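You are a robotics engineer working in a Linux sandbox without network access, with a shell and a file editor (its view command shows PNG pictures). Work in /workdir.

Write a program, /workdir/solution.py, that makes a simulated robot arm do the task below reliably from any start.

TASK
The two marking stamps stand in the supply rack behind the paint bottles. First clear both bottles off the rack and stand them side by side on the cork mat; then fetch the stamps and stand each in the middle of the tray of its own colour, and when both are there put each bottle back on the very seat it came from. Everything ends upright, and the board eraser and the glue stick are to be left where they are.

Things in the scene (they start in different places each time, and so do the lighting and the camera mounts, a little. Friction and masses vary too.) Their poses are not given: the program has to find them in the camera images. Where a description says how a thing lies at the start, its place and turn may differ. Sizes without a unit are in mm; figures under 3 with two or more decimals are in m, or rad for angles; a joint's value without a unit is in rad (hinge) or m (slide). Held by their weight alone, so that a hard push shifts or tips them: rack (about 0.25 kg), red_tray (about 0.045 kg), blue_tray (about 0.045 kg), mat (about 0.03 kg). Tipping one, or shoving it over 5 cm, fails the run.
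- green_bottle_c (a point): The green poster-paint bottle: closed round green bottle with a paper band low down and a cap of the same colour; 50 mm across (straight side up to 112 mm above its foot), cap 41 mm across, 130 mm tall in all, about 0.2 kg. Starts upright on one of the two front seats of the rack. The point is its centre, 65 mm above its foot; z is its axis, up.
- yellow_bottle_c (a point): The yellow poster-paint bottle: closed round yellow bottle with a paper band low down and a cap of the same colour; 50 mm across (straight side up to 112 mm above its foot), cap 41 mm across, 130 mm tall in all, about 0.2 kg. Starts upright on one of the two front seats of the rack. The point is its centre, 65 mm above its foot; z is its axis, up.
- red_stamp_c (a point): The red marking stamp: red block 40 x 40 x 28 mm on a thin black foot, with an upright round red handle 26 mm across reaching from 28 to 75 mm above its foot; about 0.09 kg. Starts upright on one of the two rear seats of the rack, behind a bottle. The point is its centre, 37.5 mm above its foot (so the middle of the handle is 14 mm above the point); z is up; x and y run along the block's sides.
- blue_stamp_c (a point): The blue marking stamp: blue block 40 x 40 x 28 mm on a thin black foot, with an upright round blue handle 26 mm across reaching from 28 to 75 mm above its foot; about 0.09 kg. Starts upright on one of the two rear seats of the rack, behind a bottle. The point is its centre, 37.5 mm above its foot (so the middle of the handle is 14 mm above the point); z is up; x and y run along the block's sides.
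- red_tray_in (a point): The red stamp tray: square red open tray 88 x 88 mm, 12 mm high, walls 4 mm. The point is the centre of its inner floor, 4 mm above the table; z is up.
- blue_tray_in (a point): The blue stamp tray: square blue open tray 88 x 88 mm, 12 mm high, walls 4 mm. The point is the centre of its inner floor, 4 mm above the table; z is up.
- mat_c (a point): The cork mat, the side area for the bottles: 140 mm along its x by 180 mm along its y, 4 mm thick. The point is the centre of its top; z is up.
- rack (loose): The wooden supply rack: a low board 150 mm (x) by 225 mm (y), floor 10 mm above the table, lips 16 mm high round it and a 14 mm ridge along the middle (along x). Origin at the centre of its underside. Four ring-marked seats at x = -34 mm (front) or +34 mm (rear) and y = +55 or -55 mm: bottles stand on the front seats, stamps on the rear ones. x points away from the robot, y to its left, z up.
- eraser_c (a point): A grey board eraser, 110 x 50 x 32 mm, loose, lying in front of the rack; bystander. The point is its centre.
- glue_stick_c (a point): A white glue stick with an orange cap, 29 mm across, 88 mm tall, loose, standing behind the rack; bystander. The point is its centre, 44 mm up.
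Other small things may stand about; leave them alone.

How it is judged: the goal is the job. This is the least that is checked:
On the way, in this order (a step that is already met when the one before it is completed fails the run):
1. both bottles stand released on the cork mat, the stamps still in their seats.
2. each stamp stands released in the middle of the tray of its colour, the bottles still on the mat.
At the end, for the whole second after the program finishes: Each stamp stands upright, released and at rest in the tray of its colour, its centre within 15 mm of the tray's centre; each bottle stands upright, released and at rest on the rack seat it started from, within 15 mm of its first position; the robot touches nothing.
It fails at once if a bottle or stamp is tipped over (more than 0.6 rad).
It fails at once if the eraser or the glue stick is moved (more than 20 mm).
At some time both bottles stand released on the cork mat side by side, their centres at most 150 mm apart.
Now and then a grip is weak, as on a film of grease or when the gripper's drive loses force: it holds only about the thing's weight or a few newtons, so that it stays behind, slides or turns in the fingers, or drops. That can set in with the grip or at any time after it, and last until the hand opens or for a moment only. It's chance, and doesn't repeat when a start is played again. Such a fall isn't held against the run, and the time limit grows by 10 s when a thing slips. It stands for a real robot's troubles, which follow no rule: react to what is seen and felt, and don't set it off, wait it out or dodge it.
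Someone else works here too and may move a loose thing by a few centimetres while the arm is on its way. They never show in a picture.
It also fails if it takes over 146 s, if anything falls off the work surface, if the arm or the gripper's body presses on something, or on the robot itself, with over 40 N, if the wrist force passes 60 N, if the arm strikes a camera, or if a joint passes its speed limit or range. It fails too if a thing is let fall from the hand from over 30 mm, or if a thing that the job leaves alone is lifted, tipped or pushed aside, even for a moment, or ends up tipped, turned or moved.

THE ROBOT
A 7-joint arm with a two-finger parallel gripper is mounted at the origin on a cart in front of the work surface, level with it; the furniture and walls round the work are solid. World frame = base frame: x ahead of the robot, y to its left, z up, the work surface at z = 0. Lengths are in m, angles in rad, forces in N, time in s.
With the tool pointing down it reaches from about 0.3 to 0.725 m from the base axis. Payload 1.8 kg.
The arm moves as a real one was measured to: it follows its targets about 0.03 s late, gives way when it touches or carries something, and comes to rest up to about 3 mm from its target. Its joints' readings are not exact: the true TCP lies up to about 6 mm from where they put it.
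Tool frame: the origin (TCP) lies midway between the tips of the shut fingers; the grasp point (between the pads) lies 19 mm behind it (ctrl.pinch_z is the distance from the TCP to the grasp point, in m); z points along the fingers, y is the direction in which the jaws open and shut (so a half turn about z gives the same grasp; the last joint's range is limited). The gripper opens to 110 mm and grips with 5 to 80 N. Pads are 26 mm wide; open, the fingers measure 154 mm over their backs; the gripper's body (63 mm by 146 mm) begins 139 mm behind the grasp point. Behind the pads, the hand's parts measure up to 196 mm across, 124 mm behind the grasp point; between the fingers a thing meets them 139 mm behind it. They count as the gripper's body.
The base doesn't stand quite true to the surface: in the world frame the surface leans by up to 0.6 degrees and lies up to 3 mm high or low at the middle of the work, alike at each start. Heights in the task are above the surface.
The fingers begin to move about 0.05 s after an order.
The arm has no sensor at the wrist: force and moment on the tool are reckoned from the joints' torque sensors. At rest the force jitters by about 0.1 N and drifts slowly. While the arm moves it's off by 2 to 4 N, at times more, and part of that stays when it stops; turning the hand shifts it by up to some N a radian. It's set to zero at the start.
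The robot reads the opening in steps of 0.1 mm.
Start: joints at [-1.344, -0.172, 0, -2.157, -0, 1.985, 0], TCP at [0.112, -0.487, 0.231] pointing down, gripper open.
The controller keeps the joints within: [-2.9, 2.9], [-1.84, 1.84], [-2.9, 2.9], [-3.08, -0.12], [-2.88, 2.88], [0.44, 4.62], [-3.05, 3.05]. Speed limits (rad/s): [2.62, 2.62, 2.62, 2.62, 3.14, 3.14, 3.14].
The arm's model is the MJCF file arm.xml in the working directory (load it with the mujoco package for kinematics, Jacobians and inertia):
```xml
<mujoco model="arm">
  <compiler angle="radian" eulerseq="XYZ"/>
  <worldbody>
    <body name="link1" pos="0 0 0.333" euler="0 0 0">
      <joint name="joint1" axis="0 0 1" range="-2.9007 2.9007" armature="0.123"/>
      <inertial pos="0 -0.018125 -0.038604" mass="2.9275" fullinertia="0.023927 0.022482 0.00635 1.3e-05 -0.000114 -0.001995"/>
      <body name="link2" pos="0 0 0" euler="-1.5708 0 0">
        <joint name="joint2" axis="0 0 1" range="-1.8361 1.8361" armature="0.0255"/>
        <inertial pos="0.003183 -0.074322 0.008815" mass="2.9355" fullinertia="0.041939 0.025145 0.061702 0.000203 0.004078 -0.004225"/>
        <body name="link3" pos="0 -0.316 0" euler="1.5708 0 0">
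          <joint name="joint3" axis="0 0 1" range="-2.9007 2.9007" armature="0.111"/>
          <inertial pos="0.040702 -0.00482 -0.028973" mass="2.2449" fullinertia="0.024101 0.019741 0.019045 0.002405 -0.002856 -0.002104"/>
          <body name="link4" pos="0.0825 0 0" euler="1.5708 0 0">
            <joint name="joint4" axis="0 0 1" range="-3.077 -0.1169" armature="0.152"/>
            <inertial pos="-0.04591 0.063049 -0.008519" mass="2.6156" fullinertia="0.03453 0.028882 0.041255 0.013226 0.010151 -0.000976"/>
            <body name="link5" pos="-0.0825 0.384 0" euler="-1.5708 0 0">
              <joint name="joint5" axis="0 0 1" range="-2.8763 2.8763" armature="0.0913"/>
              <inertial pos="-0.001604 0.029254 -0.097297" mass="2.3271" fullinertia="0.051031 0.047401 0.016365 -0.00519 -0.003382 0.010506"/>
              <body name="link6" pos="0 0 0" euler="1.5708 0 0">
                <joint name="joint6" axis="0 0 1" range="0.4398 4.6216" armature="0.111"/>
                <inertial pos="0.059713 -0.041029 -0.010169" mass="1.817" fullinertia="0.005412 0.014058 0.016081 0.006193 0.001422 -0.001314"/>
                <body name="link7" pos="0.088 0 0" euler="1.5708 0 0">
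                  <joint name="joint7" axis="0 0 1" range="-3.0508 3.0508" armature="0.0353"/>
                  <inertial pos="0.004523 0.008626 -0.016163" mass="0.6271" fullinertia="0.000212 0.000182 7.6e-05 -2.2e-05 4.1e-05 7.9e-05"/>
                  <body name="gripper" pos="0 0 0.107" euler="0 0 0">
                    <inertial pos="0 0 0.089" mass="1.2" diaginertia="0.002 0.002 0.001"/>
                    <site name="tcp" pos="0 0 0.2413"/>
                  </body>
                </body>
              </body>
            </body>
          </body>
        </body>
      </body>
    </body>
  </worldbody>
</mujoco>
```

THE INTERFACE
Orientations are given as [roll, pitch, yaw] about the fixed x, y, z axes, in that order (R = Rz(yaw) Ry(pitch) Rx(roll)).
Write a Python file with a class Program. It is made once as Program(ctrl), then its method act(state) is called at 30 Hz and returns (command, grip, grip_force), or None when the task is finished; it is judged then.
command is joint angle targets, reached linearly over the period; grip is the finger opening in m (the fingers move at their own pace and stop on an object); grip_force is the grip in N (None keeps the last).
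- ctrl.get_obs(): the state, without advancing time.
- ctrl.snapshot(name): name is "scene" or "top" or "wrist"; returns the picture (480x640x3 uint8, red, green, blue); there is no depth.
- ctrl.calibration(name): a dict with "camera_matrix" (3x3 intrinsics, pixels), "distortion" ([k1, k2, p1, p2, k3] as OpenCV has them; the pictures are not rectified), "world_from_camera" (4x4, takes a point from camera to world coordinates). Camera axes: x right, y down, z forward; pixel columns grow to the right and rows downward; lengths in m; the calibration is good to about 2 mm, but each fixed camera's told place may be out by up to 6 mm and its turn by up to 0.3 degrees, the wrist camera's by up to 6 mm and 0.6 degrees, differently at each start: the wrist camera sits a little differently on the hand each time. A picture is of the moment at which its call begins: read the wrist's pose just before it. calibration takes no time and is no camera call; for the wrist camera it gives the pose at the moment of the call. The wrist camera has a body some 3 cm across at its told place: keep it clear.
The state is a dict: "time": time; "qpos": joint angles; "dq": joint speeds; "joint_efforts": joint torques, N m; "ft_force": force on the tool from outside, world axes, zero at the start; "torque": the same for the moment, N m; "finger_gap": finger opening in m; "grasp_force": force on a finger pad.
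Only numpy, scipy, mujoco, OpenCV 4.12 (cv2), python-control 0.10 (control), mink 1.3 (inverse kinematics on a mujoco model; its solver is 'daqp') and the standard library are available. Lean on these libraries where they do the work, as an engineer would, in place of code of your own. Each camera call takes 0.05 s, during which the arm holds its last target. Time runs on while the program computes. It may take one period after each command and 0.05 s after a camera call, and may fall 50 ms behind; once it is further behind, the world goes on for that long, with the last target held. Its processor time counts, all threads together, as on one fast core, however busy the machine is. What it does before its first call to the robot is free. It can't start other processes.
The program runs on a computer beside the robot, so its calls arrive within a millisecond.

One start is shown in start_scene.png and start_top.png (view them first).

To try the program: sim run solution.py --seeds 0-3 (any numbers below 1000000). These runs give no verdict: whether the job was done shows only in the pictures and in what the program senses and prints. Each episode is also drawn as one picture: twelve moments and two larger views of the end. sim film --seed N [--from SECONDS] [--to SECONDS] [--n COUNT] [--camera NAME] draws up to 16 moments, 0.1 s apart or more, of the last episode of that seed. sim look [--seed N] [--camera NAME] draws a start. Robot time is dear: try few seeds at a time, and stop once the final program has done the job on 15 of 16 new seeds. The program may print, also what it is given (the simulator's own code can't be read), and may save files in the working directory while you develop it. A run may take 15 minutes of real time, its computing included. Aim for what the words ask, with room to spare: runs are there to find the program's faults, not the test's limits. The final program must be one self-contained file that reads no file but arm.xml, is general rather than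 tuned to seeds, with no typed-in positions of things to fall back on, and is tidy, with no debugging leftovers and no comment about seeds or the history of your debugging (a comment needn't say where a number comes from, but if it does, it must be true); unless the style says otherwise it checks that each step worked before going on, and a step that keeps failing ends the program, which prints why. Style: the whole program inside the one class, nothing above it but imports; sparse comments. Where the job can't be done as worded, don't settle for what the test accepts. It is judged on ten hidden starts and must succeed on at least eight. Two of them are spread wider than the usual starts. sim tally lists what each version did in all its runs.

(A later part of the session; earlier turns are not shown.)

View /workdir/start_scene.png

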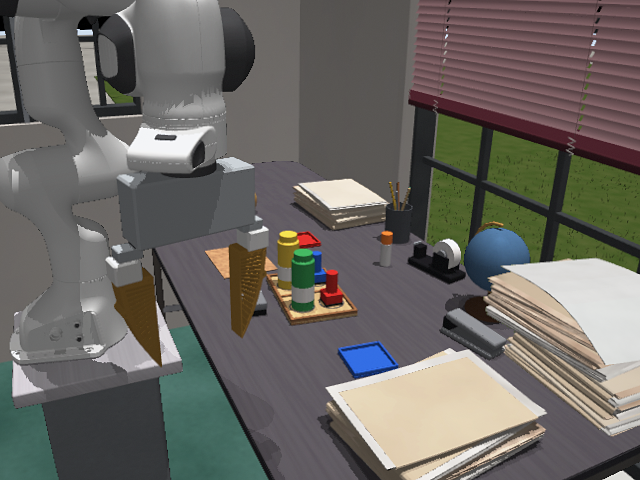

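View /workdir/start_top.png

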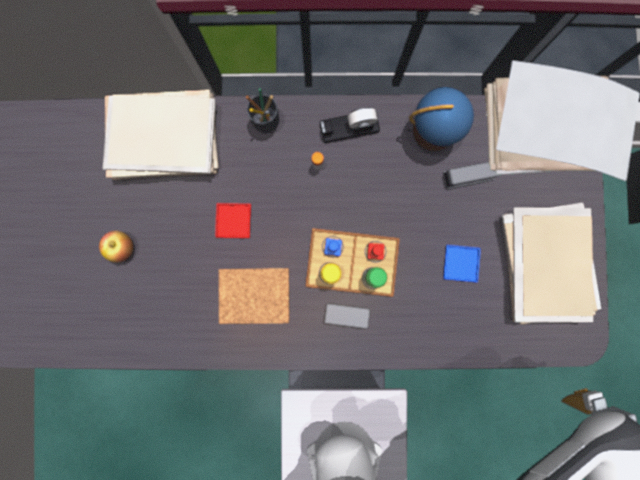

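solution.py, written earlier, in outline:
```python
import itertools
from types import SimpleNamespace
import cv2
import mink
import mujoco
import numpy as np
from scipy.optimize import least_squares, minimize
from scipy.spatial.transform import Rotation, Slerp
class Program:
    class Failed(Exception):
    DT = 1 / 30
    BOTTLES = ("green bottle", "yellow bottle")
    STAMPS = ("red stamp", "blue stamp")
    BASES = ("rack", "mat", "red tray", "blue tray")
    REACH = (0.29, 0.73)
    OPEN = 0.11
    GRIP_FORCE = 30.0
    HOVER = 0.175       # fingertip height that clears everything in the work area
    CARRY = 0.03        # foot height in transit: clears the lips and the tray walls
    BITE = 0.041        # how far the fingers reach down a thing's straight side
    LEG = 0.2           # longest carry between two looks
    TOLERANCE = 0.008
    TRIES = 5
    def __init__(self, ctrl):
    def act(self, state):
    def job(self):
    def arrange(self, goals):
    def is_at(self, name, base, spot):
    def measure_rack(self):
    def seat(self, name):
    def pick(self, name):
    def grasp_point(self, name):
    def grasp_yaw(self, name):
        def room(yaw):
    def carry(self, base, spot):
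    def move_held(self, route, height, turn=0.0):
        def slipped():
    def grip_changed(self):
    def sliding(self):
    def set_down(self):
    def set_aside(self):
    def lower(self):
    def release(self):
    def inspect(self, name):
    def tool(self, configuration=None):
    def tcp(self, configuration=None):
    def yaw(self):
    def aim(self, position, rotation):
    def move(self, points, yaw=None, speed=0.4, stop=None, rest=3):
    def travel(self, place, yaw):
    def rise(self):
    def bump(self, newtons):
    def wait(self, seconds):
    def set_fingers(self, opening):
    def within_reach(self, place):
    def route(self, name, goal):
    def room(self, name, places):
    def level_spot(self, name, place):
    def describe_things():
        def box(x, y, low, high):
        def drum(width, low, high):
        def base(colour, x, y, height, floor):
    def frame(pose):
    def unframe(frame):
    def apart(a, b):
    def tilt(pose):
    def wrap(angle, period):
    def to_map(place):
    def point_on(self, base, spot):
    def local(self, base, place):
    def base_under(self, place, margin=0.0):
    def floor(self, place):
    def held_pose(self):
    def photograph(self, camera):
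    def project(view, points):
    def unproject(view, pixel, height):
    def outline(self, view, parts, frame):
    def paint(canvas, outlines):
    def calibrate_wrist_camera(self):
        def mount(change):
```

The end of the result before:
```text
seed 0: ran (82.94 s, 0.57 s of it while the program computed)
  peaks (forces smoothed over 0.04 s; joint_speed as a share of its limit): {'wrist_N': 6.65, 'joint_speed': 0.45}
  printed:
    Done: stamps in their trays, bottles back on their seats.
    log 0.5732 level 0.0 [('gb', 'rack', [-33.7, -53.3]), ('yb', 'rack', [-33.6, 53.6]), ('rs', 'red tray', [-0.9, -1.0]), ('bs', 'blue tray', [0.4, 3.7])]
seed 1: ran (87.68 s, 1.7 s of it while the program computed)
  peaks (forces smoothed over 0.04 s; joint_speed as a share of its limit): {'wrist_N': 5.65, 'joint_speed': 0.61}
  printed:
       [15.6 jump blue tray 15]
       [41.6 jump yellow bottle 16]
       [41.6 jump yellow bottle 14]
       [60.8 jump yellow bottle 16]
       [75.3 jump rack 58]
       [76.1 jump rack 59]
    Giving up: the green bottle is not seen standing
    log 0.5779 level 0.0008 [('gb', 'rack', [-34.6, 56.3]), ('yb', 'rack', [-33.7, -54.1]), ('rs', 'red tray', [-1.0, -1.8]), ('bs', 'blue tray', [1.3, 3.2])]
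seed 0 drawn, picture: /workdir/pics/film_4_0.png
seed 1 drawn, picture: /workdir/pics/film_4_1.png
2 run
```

```bash
cd /workdir; grep -v held dev/log_0.5779.txt | cut -c1-260; grep held dev/log_0.57*.txt | awk '{print $3,$4,$(NF-1),$NF}' | tr -d ']' | awk '{k=$1" "$2; if(!(k in a)||$3<a[k])a[k]=$3; if(!(k in b)||$3>b[k])b[k]=$3; if(!(k in q)||$4<q[k])q[k]=$4} END{for(k in a)print k,a[k],b[k],q[k]}'
```

View /workdir/pics/film_4_0.png

```text
2.62 look 0 [0.5099 0.1246 0.1744] *rack 10.9 q0.73; *rack 0.2 q0.73; mat 8.5 q1.00; green bottle 2.5 q0.76; yellow bottle 2.4 q0.70; yellow bottle 4.1 q0.70; yellow bottle 0.1 q0.70; red stamp 1.2 q0.91; blue stamp 0.6 q0.64; blue stamp 0.3 q0.64; blue stamp 
2.62 PICK green bottle [ 0.5451  0.1709  0.0108 -0.0655  0.      0.    ] level 0.0007568375189566658
3.62 look 1 [0.5455 0.1714 0.1754] rack 0.8 q0.91; mat 0.2 q1.00; *green bottle 0.8 q0.73; *green bottle 6.3 q0.73; *green bottle 0.0 q0.73; yellow bottle 0.6 q0.59; yellow bottle 11.8 q0.59; yellow bottle 0.0 q0.59; red stamp 0.5 q0.83; blue stamp 0.6 q0.78
5.16 look 2 [0.5442 0.1708 0.0811] rack 1.1 q0.94; *green bottle 0.6 q0.87; red stamp 0.6 q0.86; blue stamp 0.3 q0.82
5.47 look 3 [0.5442 0.1708 0.0811] rack 0.1 q0.92; *green bottle 0.8 q0.80; yellow bottle 0.5 q0.54; yellow bottle 4.1 q0.39; yellow bottle 0.1 q0.54; red stamp 0.1 q0.89; blue stamp 0.2 q0.82
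5.47 gap 0.047631999999999994 29.979875587177958 [ 0.001  -0.      0.0704]
6.59 look 4 [0.544  0.1708 0.0992] rack 0.4 q0.92; *mat 1.4 q1.00; yellow bottle 0.8 q0.57; yellow bottle 16.6 q0.57; yellow bottle 0.0 q0.57; red stamp 0.7 q0.88; blue stamp 0.1 q0.80
8.81 look 5 [0.5326 0.3203 0.0998] rack 0.5 q0.99; *mat 0.7 q1.00; blue stamp 0.7 q0.58; blue stamp 23.4 q0.58; blue stamp 17.6 q0.44; blue stamp 0.2 q0.59
11.21 look 6 [0.5838 0.4705 0.0996] *mat 2.3 q1.00
11.21 SETDOWN [ 0.5846  0.4708  0.0292  1.5817  0.0031 -0.0005] 0.047631999999999994 29.979800724613597
12.96 released [0.5836 0.4702 0.0776] [0.5846 0.4701 0.0778]
13.86 look 7 [0.5837 0.4701 0.1743] rack 1.8 q1.00; mat 0.5 q1.00; red tray 7.3 q1.00; *green bottle 0.8 q0.86
13.86 INSPECT green bottle [0.5842 0.47   0.0048 1.5761 0.     0.    ] mat [-1.9781 54.0739]
13.86 PICK yellow bottle [0.5367 0.061  0.0108 1.5499 0.     0.    ] level 0.0007568375189566658
15.57 look 8 [0.5359 0.0617 0.1754] rack 0.4 q0.98; blue tray 14.6 q1.00; *yellow bottle 0.8 q0.79; red stamp 0.2 q0.96; blue stamp 0.7 q0.73; blue stamp 3.1 q0.73; blue stamp 0.1 q0.73
17.11 look 9 [0.5373 0.0609 0.0812] rack 1.0 q0.99; *yellow bottle 0.2 q0.88; red stamp 0.2 q0.98; blue stamp 0.8 q0.90
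17.43 look 10 [0.5373 0.0608 0.0812] rack 0.4 q0.99; *yellow bottle 1.2 q0.83; red stamp 0.5 q0.98; blue stamp 0.6 q0.90
17.43 gap 0.047527999999999994 29.984740133222658 [ 0.0013 -0.0001  0.0704]
18.49 look 11 [0.5368 0.0608 0.0988] rack 0.3 q0.99; red stamp 0.5 q0.98; blue stamp 0.4 q0.87
20.26 look 12 [0.521  0.1578 0.0994] rack 0.8 q0.99; *mat 3.2 q1.00; red stamp 0.3 q0.82; blue stamp 0.5 q0.73; blue stamp 0.3 q0.74; blue stamp 0.0 q0.74
22.08 look 13 [0.551  0.2585 0.0993] rack 1.1 q0.98; *mat 0.7 q1.00; red stamp 1.6 q0.87; blue stamp 0.3 q0.63; blue stamp 4.0 q0.63; blue stamp 0.2 q0.62
23.97 look 14 [0.5841 0.3657 0.0992] *mat 1.3 q1.00; green bottle 1.4 q1.00; blue stamp 0.3 q0.49; blue stamp 6.6 q0.30; blue stamp 12.1 q0.49; blue stamp 0.3 q0.49
23.97 SETDOWN [ 0.5853  0.366   0.0288  1.6391  0.0027 -0.0017] 0.047527999999999994 29.984788789297454
25.88 released [0.5842 0.3657 0.0752] [0.5848 0.366  0.0757]
26.82 look 15 [0.5841 0.3656 0.1749] rack 1.0 q0.99; mat 0.7 q1.00; red tray 0.5 q1.00; green bottle 0.8 q1.00; *yellow bottle 1.1 q0.96; red stamp 3.1 q0.97; blue stamp 0.4 q0.53; blue stamp 24.7 q0.53; blue stamp 11.2 q0.52; blue stamp 0.5 q0.53
26.82 INSPECT yellow bottle [0.5844 0.3651 0.0048 1.6447 0.     0.    ] mat [ -1.576  -51.2304]
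26.82 PICK red stamp [ 0.6065  0.053   0.0108 -0.0391  0.      0.    ] level 0.0007568375189566658
28.38 look 16 [0.6061 0.0537 0.1751] rack 1.5 q0.95; blue tray 0.5 q1.00; *red stamp 4.3 q0.96; blue stamp 0.2 q0.91
29.64 look 17 [0.6057 0.0552 0.115 ] rack 1.1 q0.97; *red stamp 0.8 q0.98; blue stamp 1.3 q0.92
30.93 look 18 [0.6055 0.0557 0.044 ] rack 1.1 q0.98; *red stamp 1.0 q0.99; blue stamp 2.2 q0.94
31.24 look 19 [0.6055 0.0559 0.044 ] rack 0.4 q0.97; *red stamp 0.6 q0.99; blue stamp 1.5 q0.96
31.24 gap 0.023295999999999997 29.995126052963315 [ 0.0002 -0.0002  0.0332]
32.31 look 20 [0.6053 0.0558 0.0624] rack 0.7 q0.97; blue stamp 0.9 q0.95
34.44 look 21 [0.5076 0.1705 0.0629] rack 2.4 q1.00; *red tray 1.8 q1.00; blue stamp 2.1 q0.74; blue stamp 0.8 q0.74; blue stamp 0.2 q0.74
36.96 look 22 [0.4464 0.3471 0.0632] mat 1.8 q0.99; *red tray 0.6 q1.00
38.63 look 23 [0.4209 0.4232 0.0632] *red tray 0.4 q1.00
38.63 SETDOWN [ 0.4211  0.4235  0.03    0.0039  0.0023 -0.0027] 0.023295999999999997 29.995144056592835
40.57 released [0.4209 0.423  0.0377] [0.4214 0.4236 0.0374]
41.60 look 24 [0.4215 0.4234 0.1757] red tray 0.8 q1.00; green bottle 17.0 q0.68; green bottle 13.4 q0.68; green bottle 0.3 q0.70; yellow bottle 15.8 q0.71; yellow bottle 14.0 q0.71; yellow bottle 0.0 q0.72; *red stamp 0.0 q0.00; *red stamp 0.0 q0.00; *red sta
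43.02 look 25 [0.3703 0.1831 0.1754] rack 1.3 q0.99; *red tray 1.7 q1.00; *red stamp 1.6 q0.91
43.02 INSPECT red stamp [0.4225 0.4202 0.0048 0.448  0.     0.    ] red tray [-1.0065 -1.8046]
43.02 PICK blue stamp [ 0.6161  0.1665  0.0108 -0.0747  0.      0.    ] level 0.0007568375189566658
44.33 look 26 [0.6166 0.1668 0.1756] rack 1.6 q0.99; *blue stamp 1.3 q0.89
45.55 look 27 [0.6149 0.1662 0.115 ] rack 0.7 q0.99; *blue stamp 0.4 q0.93
46.83 look 28 [0.6149 0.1666 0.044 ] rack 0.7 q0.99; *blue stamp 0.7 q0.95
47.15 look 29 [0.6149 0.1667 0.044 ] rack 0.3 q0.99; *blue stamp 1.8 q0.83
47.15 gap 0.023295999999999997 29.99630117935226 [-0.0011 -0.0004  0.0332]
48.22 look 30 [0.6147 0.1666 0.0624] rack 0.6 q0.99
50.20 look 31 [0.5942 0.0375 0.0628] rack 0.7 q0.98
52.18 look 32 [ 0.5736 -0.0936  0.0628] *blue tray 0.9 q1.00
54.68 look 33 [ 0.5432 -0.285   0.063 ] *blue tray 1.9 q1.00
54.68 SETDOWN [ 0.5421 -0.2846  0.0297  0.0123 -0.0003 -0.0022] 0.023295999999999997 29.9962917633502
56.67 released [ 0.5432 -0.2849  0.0352] [ 0.544  -0.2854  0.0352]
57.73 look 34 [ 0.5437 -0.285   0.1755] blue tray 0.7 q1.00; *blue stamp 0.0 q0.00; *blue stamp 0.0 q0.00; *blue stamp 0.0 q0.00
59.05 look 35 [ 0.4909 -0.0458  0.1756] rack 2.1 q0.99; *blue tray 2.0 q1.00; *blue stamp 1.3 q0.89
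59.05 INSPECT blue stamp [ 0.5446 -0.2839  0.0048  0.4038  0.      0.    ] blue tray [1.2826 3.175 ]
59.05 PICK yellow bottle [0.5993 0.3614 0.0048 1.641  0.     0.    ] level 0.0007568375189566658
60.80 look 36 [0.5999 0.3613 0.1752] rack 2.8 q0.99; mat 2.1 q0.90; red tray 1.6 q1.00; green bottle 0.3 q1.00; *yellow bottle 16.0 q0.98
61.55 look 37 [0.5837 0.365  0.1754] rack 0.2 q0.99; mat 0.1 q1.00; red tray 0.0 q1.00; green bottle 0.4 q1.00; *yellow bottle 0.6 q0.96
62.33 look 38 [0.5839 0.3651 0.1638] rack 0.5 q0.99; mat 0.4 q1.00; red tray 0.1 q1.00; green bottle 0.5 q1.00; *yellow bottle 1.1 q0.97
63.78 look 39 [0.5837 0.3651 0.075 ] mat 0.9 q0.97; green bottle 0.6 q1.00; *yellow bottle 0.3 q0.98
64.17 look 40 [0.5838 0.3651 0.075 ] mat 0.2 q1.00; green bottle 0.2 q1.00; *yellow bottle 0.7 q0.97
64.17 gap 0.047631999999999994 29.970170728120138 [ 0.0002 -0.0002  0.0702]
65.42 look 41 [0.5836 0.3649 0.0984] *rack 0.8 q0.99; mat 0.5 q1.00; green bottle 0.3 q1.00
67.19 look 42 [0.5698 0.2722 0.099 ] *rack 0.5 q0.99; mat 1.2 q1.00; green bottle 10.3 q0.46
68.74 look 43 [0.5584 0.1969 0.0991] *rack 1.0 q0.99; mat 0.6 q1.00
70.81 look 44 [0.5396 0.0618 0.0991] *rack 0.4 q0.99
70.81 SETDOWN [ 0.5395  0.062   0.0289  1.5704 -0.0006  0.0024] 0.047631999999999994 29.96902005193988
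72.53 released [0.5394 0.062  0.0788] [0.5404 0.0618 0.079 ]
73.42 look 45 [0.5395 0.0621 0.175 ] rack 1.0 q0.99; blue tray 0.7 q1.00; *yellow bottle 1.1 q0.79
73.42 INSPECT yellow bottle [0.5403 0.0616 0.0108 1.5697 0.     0.    ] rack [-33.7069 -54.1409]
73.42 PICK green bottle [0.5829 0.4745 0.0048 1.5844 0.     0.    ] level 0.0007568375189566658
75.26 look 46 [0.5835 0.4747 0.1755] rack 57.8 q1.00; mat 3.0 q1.00; red tray 0.4 q1.00; *green bottle 1.5 q0.82
76.09 look 47 [0.5841 0.4704 0.1644] rack 59.4 q1.00; mat 0.1 q1.00; red tray 0.1 q1.00; *green bottle 0.4 q0.84
77.54 look 48 [0.5834 0.4699 0.0749] mat 0.4 q1.00; *green bottle 0.6 q0.96
77.86 look 49 [0.5834 0.4699 0.0749] mat 0.8 q1.00; *green bottle 0.9 q0.91
77.86 gap 0.047631999999999994 29.965903059201082 [-0.0001 -0.0004  0.0702]
79.01 look 50 [0.5834 0.4699 0.0988] mat 0.4 q1.00
81.68 look 51 [0.5432 0.2694 0.0994] *rack 1.5 q0.95; mat 2.2 q1.00
83.47 look 52 [0.5475 0.1726 0.0995] *rack 1.2 q0.92; mat 0.5 q1.00; yellow bottle 1.3 q0.56; yellow bottle 9.7 q0.36; yellow bottle 0.0 q0.56
83.47 SETDOWN [ 0.5472  0.173   0.0293  1.5012 -0.0016  0.0013] 0.047631999999999994 29.965058097659494
85.38 released [0.5472 0.1727 0.0753] [0.5481 0.1727 0.0759]
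86.28 look 53 [0.5471 0.1727 0.1748] rack 0.6 q0.88; mat 1.3 q1.00; *green bottle 1.4 q0.70; *green bottle 6.5 q0.70; *green bottle 0.4 q0.70; yellow bottle 0.8 q0.60; yellow bottle 11.9 q0.60; yellow bottle 0.4 q0.60
red stamp -1.9 0. 0.0
blue stamp -3.8 0.1 0.0
yellow bottle -0.6 0.8 0.78
green bottle -0.8 0.3 0.77
```

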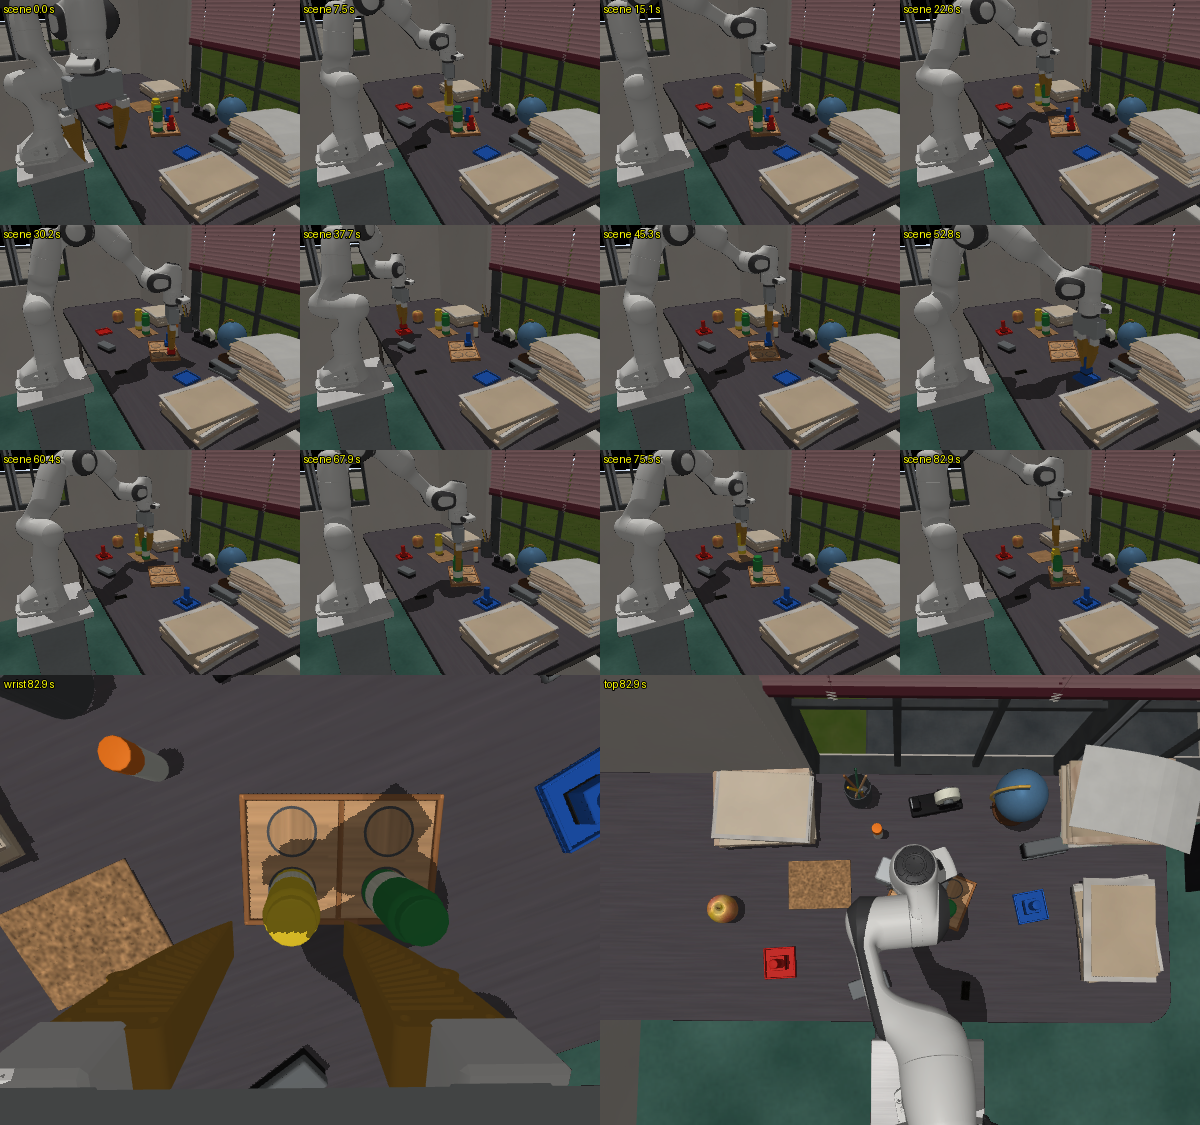

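```bash
cd /workdir; cat > dev/mask.py <<'E'
import sys,pickle,cv2,numpy as np
from types import SimpleNamespace as NS
sys.path.insert(0,'.')
from solution import Program
L=pickle.load(open(f'dev/log_{sys.argv[1]}.pkl','rb')); I=[]
class C:
    def get_obs(s): return {}
    def calibration(s,n): return dict(camera_matrix=np.eye(3),distortion=np.zeros(5),world_from_camera=np.eye(4))
    def snapshot(s,n): return im
P=Program(C())
for i in sys.argv[2:]:
    im=L['top'][0] if i=='t' else cv2.imdecode(L['V'][int(i)]['jpg'],1); v=P.photograph('wrist'); m=im*0
    for k,c in dict(wood=(130,90,50),red=(255,0,0),blue=(0,0,255),green=(0,255,0),yellow=(255,255,0)).items(): m[v.masks[k]]=c
    I.append(np.vstack([im,m]))
cv2.imwrite('c.png',np.hstack(I)[...,::-1])
E
python dev/show.py 0.5779 0 8 24 46 47 53; python dev/mask.py 0.5779 0 24 53
```

View /workdir/m.png

View /workdir/c.png

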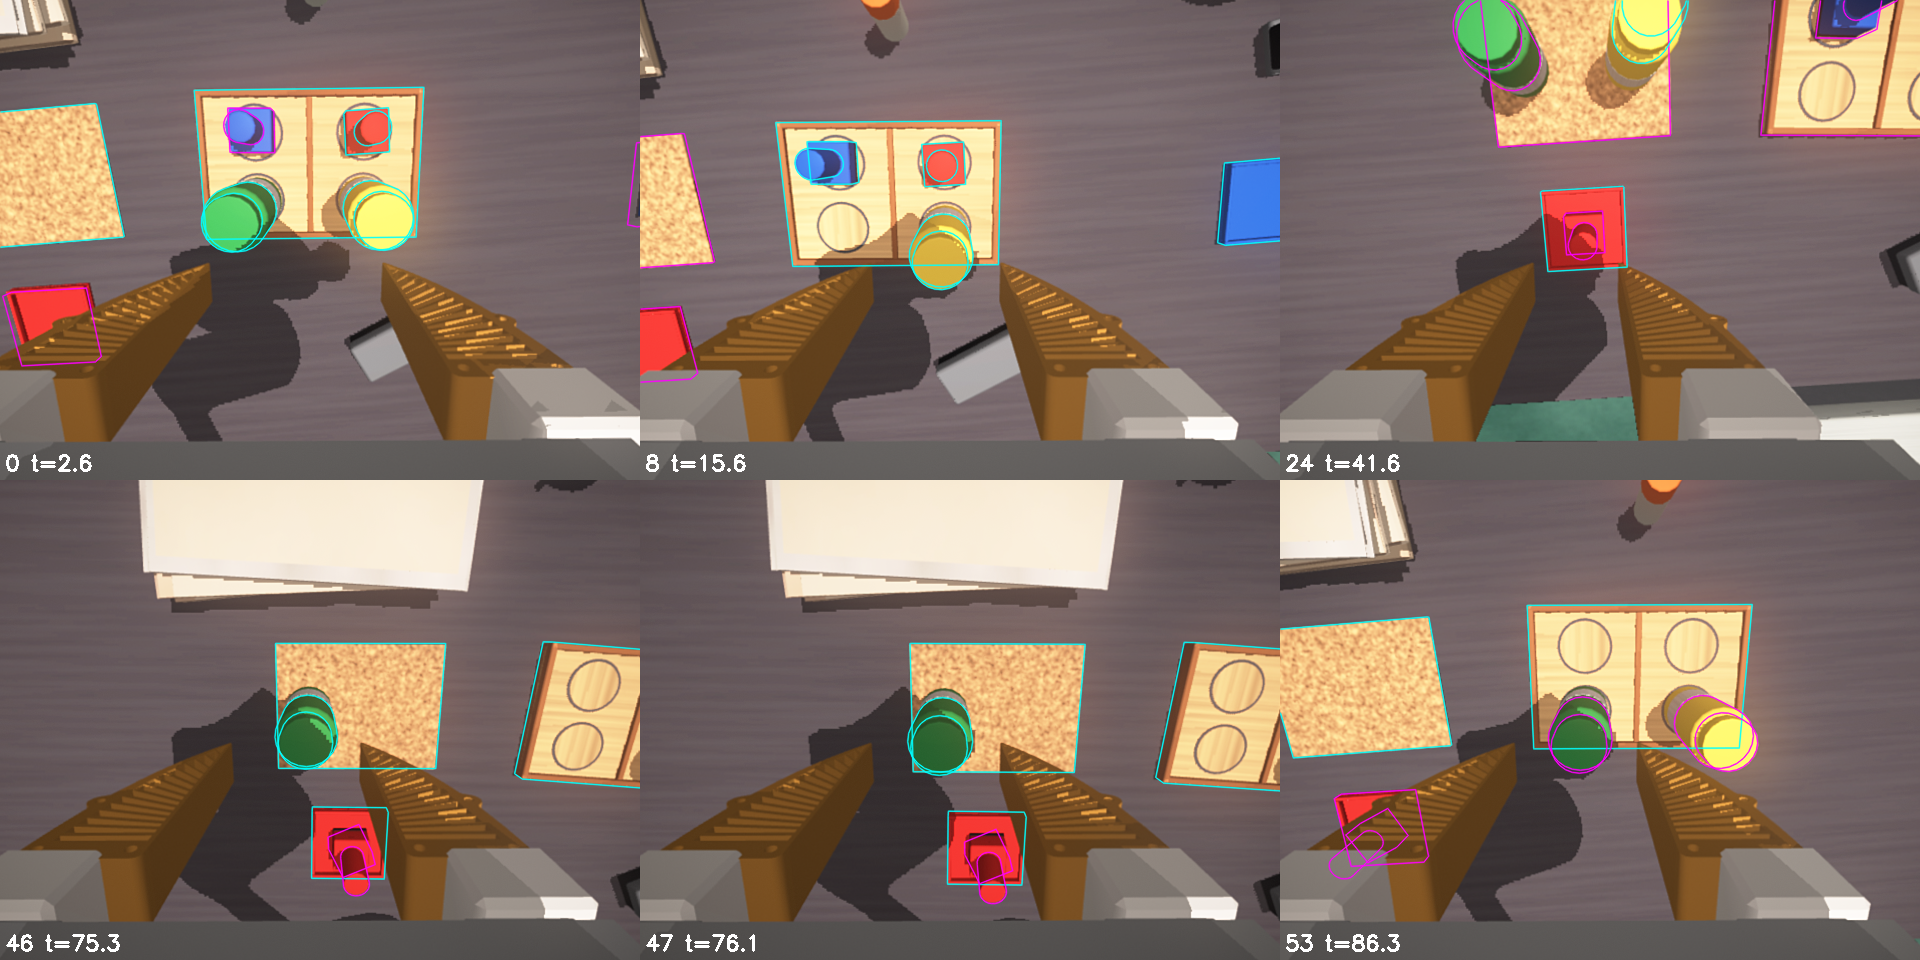

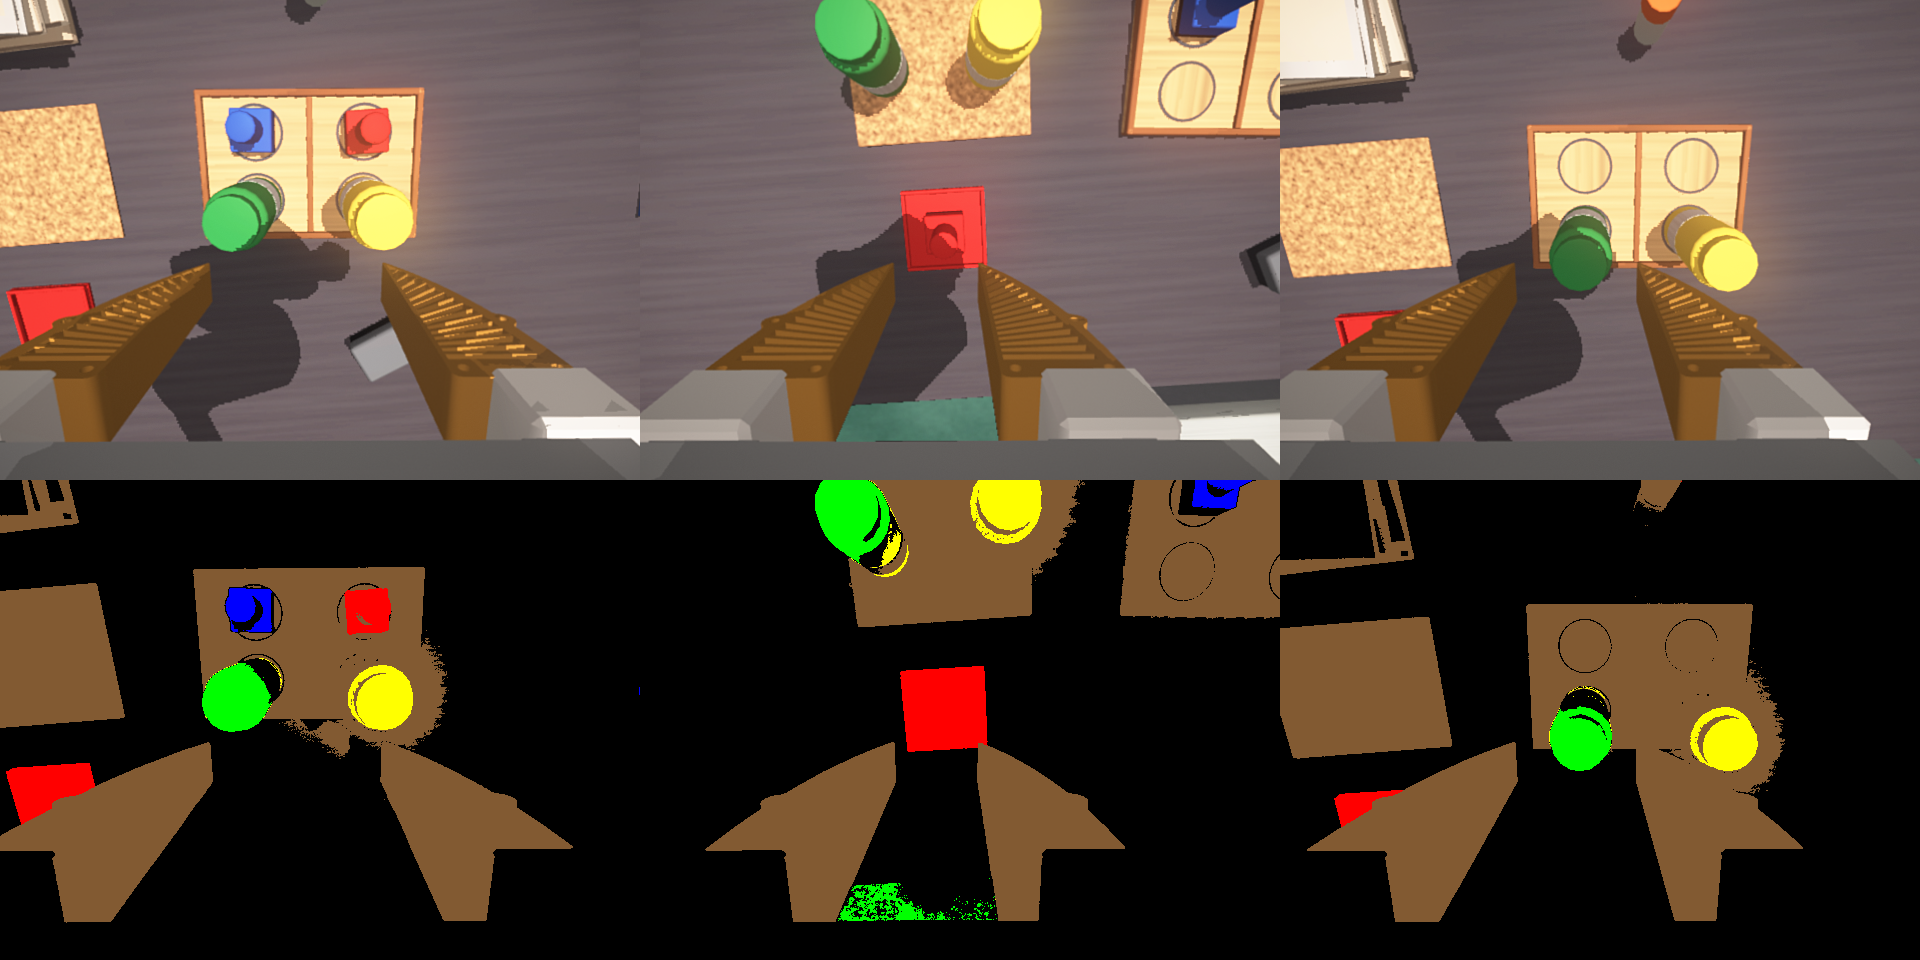

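```bash
cd /workdir; python - <<'E'
import pickle,numpy as np
np.set_printoptions(precision=4,suppress=True,linewidth=200)
L=pickle.load(open('dev/log_0.5779.pkl','rb'))
for i in (45,46,47,48,51): print(i,L['V'][i]['things']['rack'],[f for f in L['V'][i]['fits'] if f[0]=='rack'])
E
grep held dev/log_0.5779.txt | grep stamp | awk '{print $1,$3,$(NF-1),$NF}' | tr '\n' ';'; grep -E "SETDOWN|released" dev/log_0.5732.txt
for s in 2 3 4 5 6 7; do sim look --seed $s --camera wrist; done
```

```text
45 [ 0.5775  0.1134  0.0008 -0.0673  0.      0.    ] [('rack', array([ 0.5776,  0.1143,  0.0008, -0.0661,  0.    ,  0.    ]), array([ 0.5775,  0.1134,  0.0008, -0.0673,  0.    ,  0.    ]), np.float32(0.9861193), (0, 1, 3))]
46 [ 0.5771  0.1141  0.0008 -0.0693  0.      0.    ] [('rack', array([ 0.5775,  0.1134,  0.0008, -0.0673,  0.    ,  0.    ]), array([ 0.5775,  0.1134,  0.0008, -0.0673,  0.    ,  0.    ]), 0.0, (0, 1, 3)), ('rack', array([ 0.5798,  0.1718,  0.0008, -1.4992,  0.    ,  0.    ]), array([ 0.5771,  0.1141,  0.0008, -3.2109,  0.    ,  0.    ]), np.float32(0.9963736), (0, 1, 3)), ('rack', array([ 0.5775,  0.1134,  0.0008, -0.0673,  0.    ,  0.    ]), array([ 0.5775,  0.1134,  0.0008, -0.0673,  0.    ,  0.    ]), 0.0, (0, 1, 3))]
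47 [ 0.5775  0.1143  0.0008 -0.0622  0.      0.    ] [('rack', array([ 0.5771,  0.1141,  0.0008, -0.0693,  0.    ,  0.    ]), array([ 0.5771,  0.1141,  0.0008, -0.0693,  0.    ,  0.    ]), 0.0, (0, 1, 3)), ('rack', array([ 0.5796,  0.1737,  0.0008, -1.508 ,  0.    ,  0.    ]), array([ 0.5775,  0.1143,  0.0008, -3.2037,  0.    ,  0.    ]), np.float32(0.99731934), (0, 1, 3)), ('rack', array([ 0.5771,  0.1141,  0.0008, -0.0693,  0.    ,  0.    ]), array([ 0.5771,  0.1141,  0.0008, -0.0693,  0.    ,  0.    ]), 0.0, (0, 1, 3))]
48 [ 0.5775  0.1143  0.0008 -0.0622  0.      0.    ] []
51 [ 0.5779  0.1158  0.0008 -0.0692  0.      0.    ] [('rack', array([ 0.5775,  0.1143,  0.0008, -0.0622,  0.    ,  0.    ]), array([ 0.5779,  0.1158,  0.0008, -0.0692,  0.    ,  0.    ]), np.float32(0.95318484), (0, 1, 3))]
31.43 red -1.7] 1.0;31.61 red -1.7] 1.0;31.79 red -1.7] 0.99;31.98 red -1.7] 0.99;32.16 red -1.7] 0.99;32.49 red -1.7] 0.99;32.67 red -1.7] 0.99;32.86 red -1.6] 0.99;33.04 red -1.7] 0.98;33.23 red -0.8] 0.99;33.41 red -0.8] 0.99;33.59 red -0.8] 0.99;33.77 red -0.8] 0.99;33.96 red -0.8] 0.99;34.14 red -0.8] 0.99;34.33 red -0.8] 0.99;34.67 red -0.8] 0.99;34.86 red -0.8] 0.99;35.04 red -0.8] 0.99;35.23 red -0.8] 0.99;35.41 red -0.8] 1.0;35.59 red -0.5] 1.0;35.77 red -0.4] 1.0;35.96 red -0.3] 1.0;36.14 red -0.8] 1.0;36.33 red -0.8] 1.0;36.51 red -0.8] 1.0;36.69 red -0.3] 1.0;36.88 red -0.3] 1.0;37.23 red -0.4] 1.0;37.42 red -0.8] 1.0;37.60 red -0.1] 0.99;37.78 red 0.] 0.0;37.97 red 0.] 0.0;38.15 red 0.] 0.0;38.33 red 0.] 0.0;38.52 red 0.] 0.0;47.33 blue -3.6] 0.88;47.52 blue -3.6] 0.87;47.70 blue -3.6] 0.91;47.88 blue -3.6] 0.89;48.07 blue -3.6] 0.87;48.40 blue -3.6] 0.87;48.58 blue -3.6] 0.86;48.77 blue -3.6] 0.78;48.95 blue -3.6] 0.76;49.13 blue -3.4] 0.76;49.32 blue -3.8] 0.74;49.50 blue -3.8] 0.75;49.68 blue -3.6] 0.76;49.87 blue -3.4] 0.83;50.05 blue -3.6] 0.81;50.38 blue -3.6] 0.82;50.57 blue -3.6] 0.89;50.75 blue -3.5] 0.97;50.93 blue -3.2] 0.98;51.12 blue -3.1] 0.99;51.30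 blue -3.] 1.0;51.48 blue -3.] 1.0;51.67 blue -3.] 1.0;51.85 blue -3.] 1.0;52.03 blue -3.] 1.0;52.37 blue -3.] 1.0;52.55 blue -3.] 1.0;52.73 blue -3.] 1.0;52.92 blue -3.] 1.0;53.10 blue -3.] 1.0;53.28 blue -3.] 1.0;53.47 blue -3.] 1.0;53.65 blue -3.] 1.0;53.83 blue -3.] 1.0;54.02 blue -3.] 1.0;54.20 blue 0.] 0.0;54.38 blue 0.] 0.0;54.57 blue 0.] 0.0;10.88 SETDOWN [ 0.5917  0.3693  0.0283  0.0314  0.0031 -0.0012] 0.047631999999999994 29.96680793473388
12.66 released [0.5912 0.3695 0.0765] [0.5923 0.3694 0.0764]
22.71 SETDOWN [ 0.5958  0.2658  0.0282  0.0342  0.0028 -0.0019] 0.047527999999999994 29.993075343572855
24.56 released [0.5946 0.266  0.0744] [0.5956 0.2658 0.0749]
38.06 SETDOWN [ 0.3669  0.4259  0.0293  0.0745  0.003  -0.0022] 0.023295999999999997 29.99902824885794
39.94 released [0.367  0.4253 0.037 ] [0.3676 0.4258 0.0367]
52.38 SETDOWN [ 0.5335 -0.2936  0.029   0.189  -0.     -0.0013] 0.023295999999999997 29.998011892584397
54.33 released [ 0.534  -0.2936  0.0354] [ 0.5348 -0.2942  0.0353]
66.49 SETDOWN [ 0.5201 -0.043   0.0283 -0.3727 -0.0007  0.0023] 0.047631999999999994 29.976939506741473
68.21 released [ 0.5208 -0.043   0.078 ] [ 0.5216 -0.043   0.0782]
78.97 SETDOWN [ 0.5595  0.057   0.0284 -0.3755 -0.0013  0.0018] 0.047631999999999994 29.974508479135693
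80.69 released [0.5599 0.0574 0.0781] [0.5607 0.0575 0.0781]
picture: /workdir/pics/look_10.png
picture: /workdir/pics/look_11.png
picture: /workdir/pics/look_12.png
picture: /workdir/pics/look_13.png
picture: /workdir/pics/look_14.png
picture: /workdir/pics/look_15.png
```

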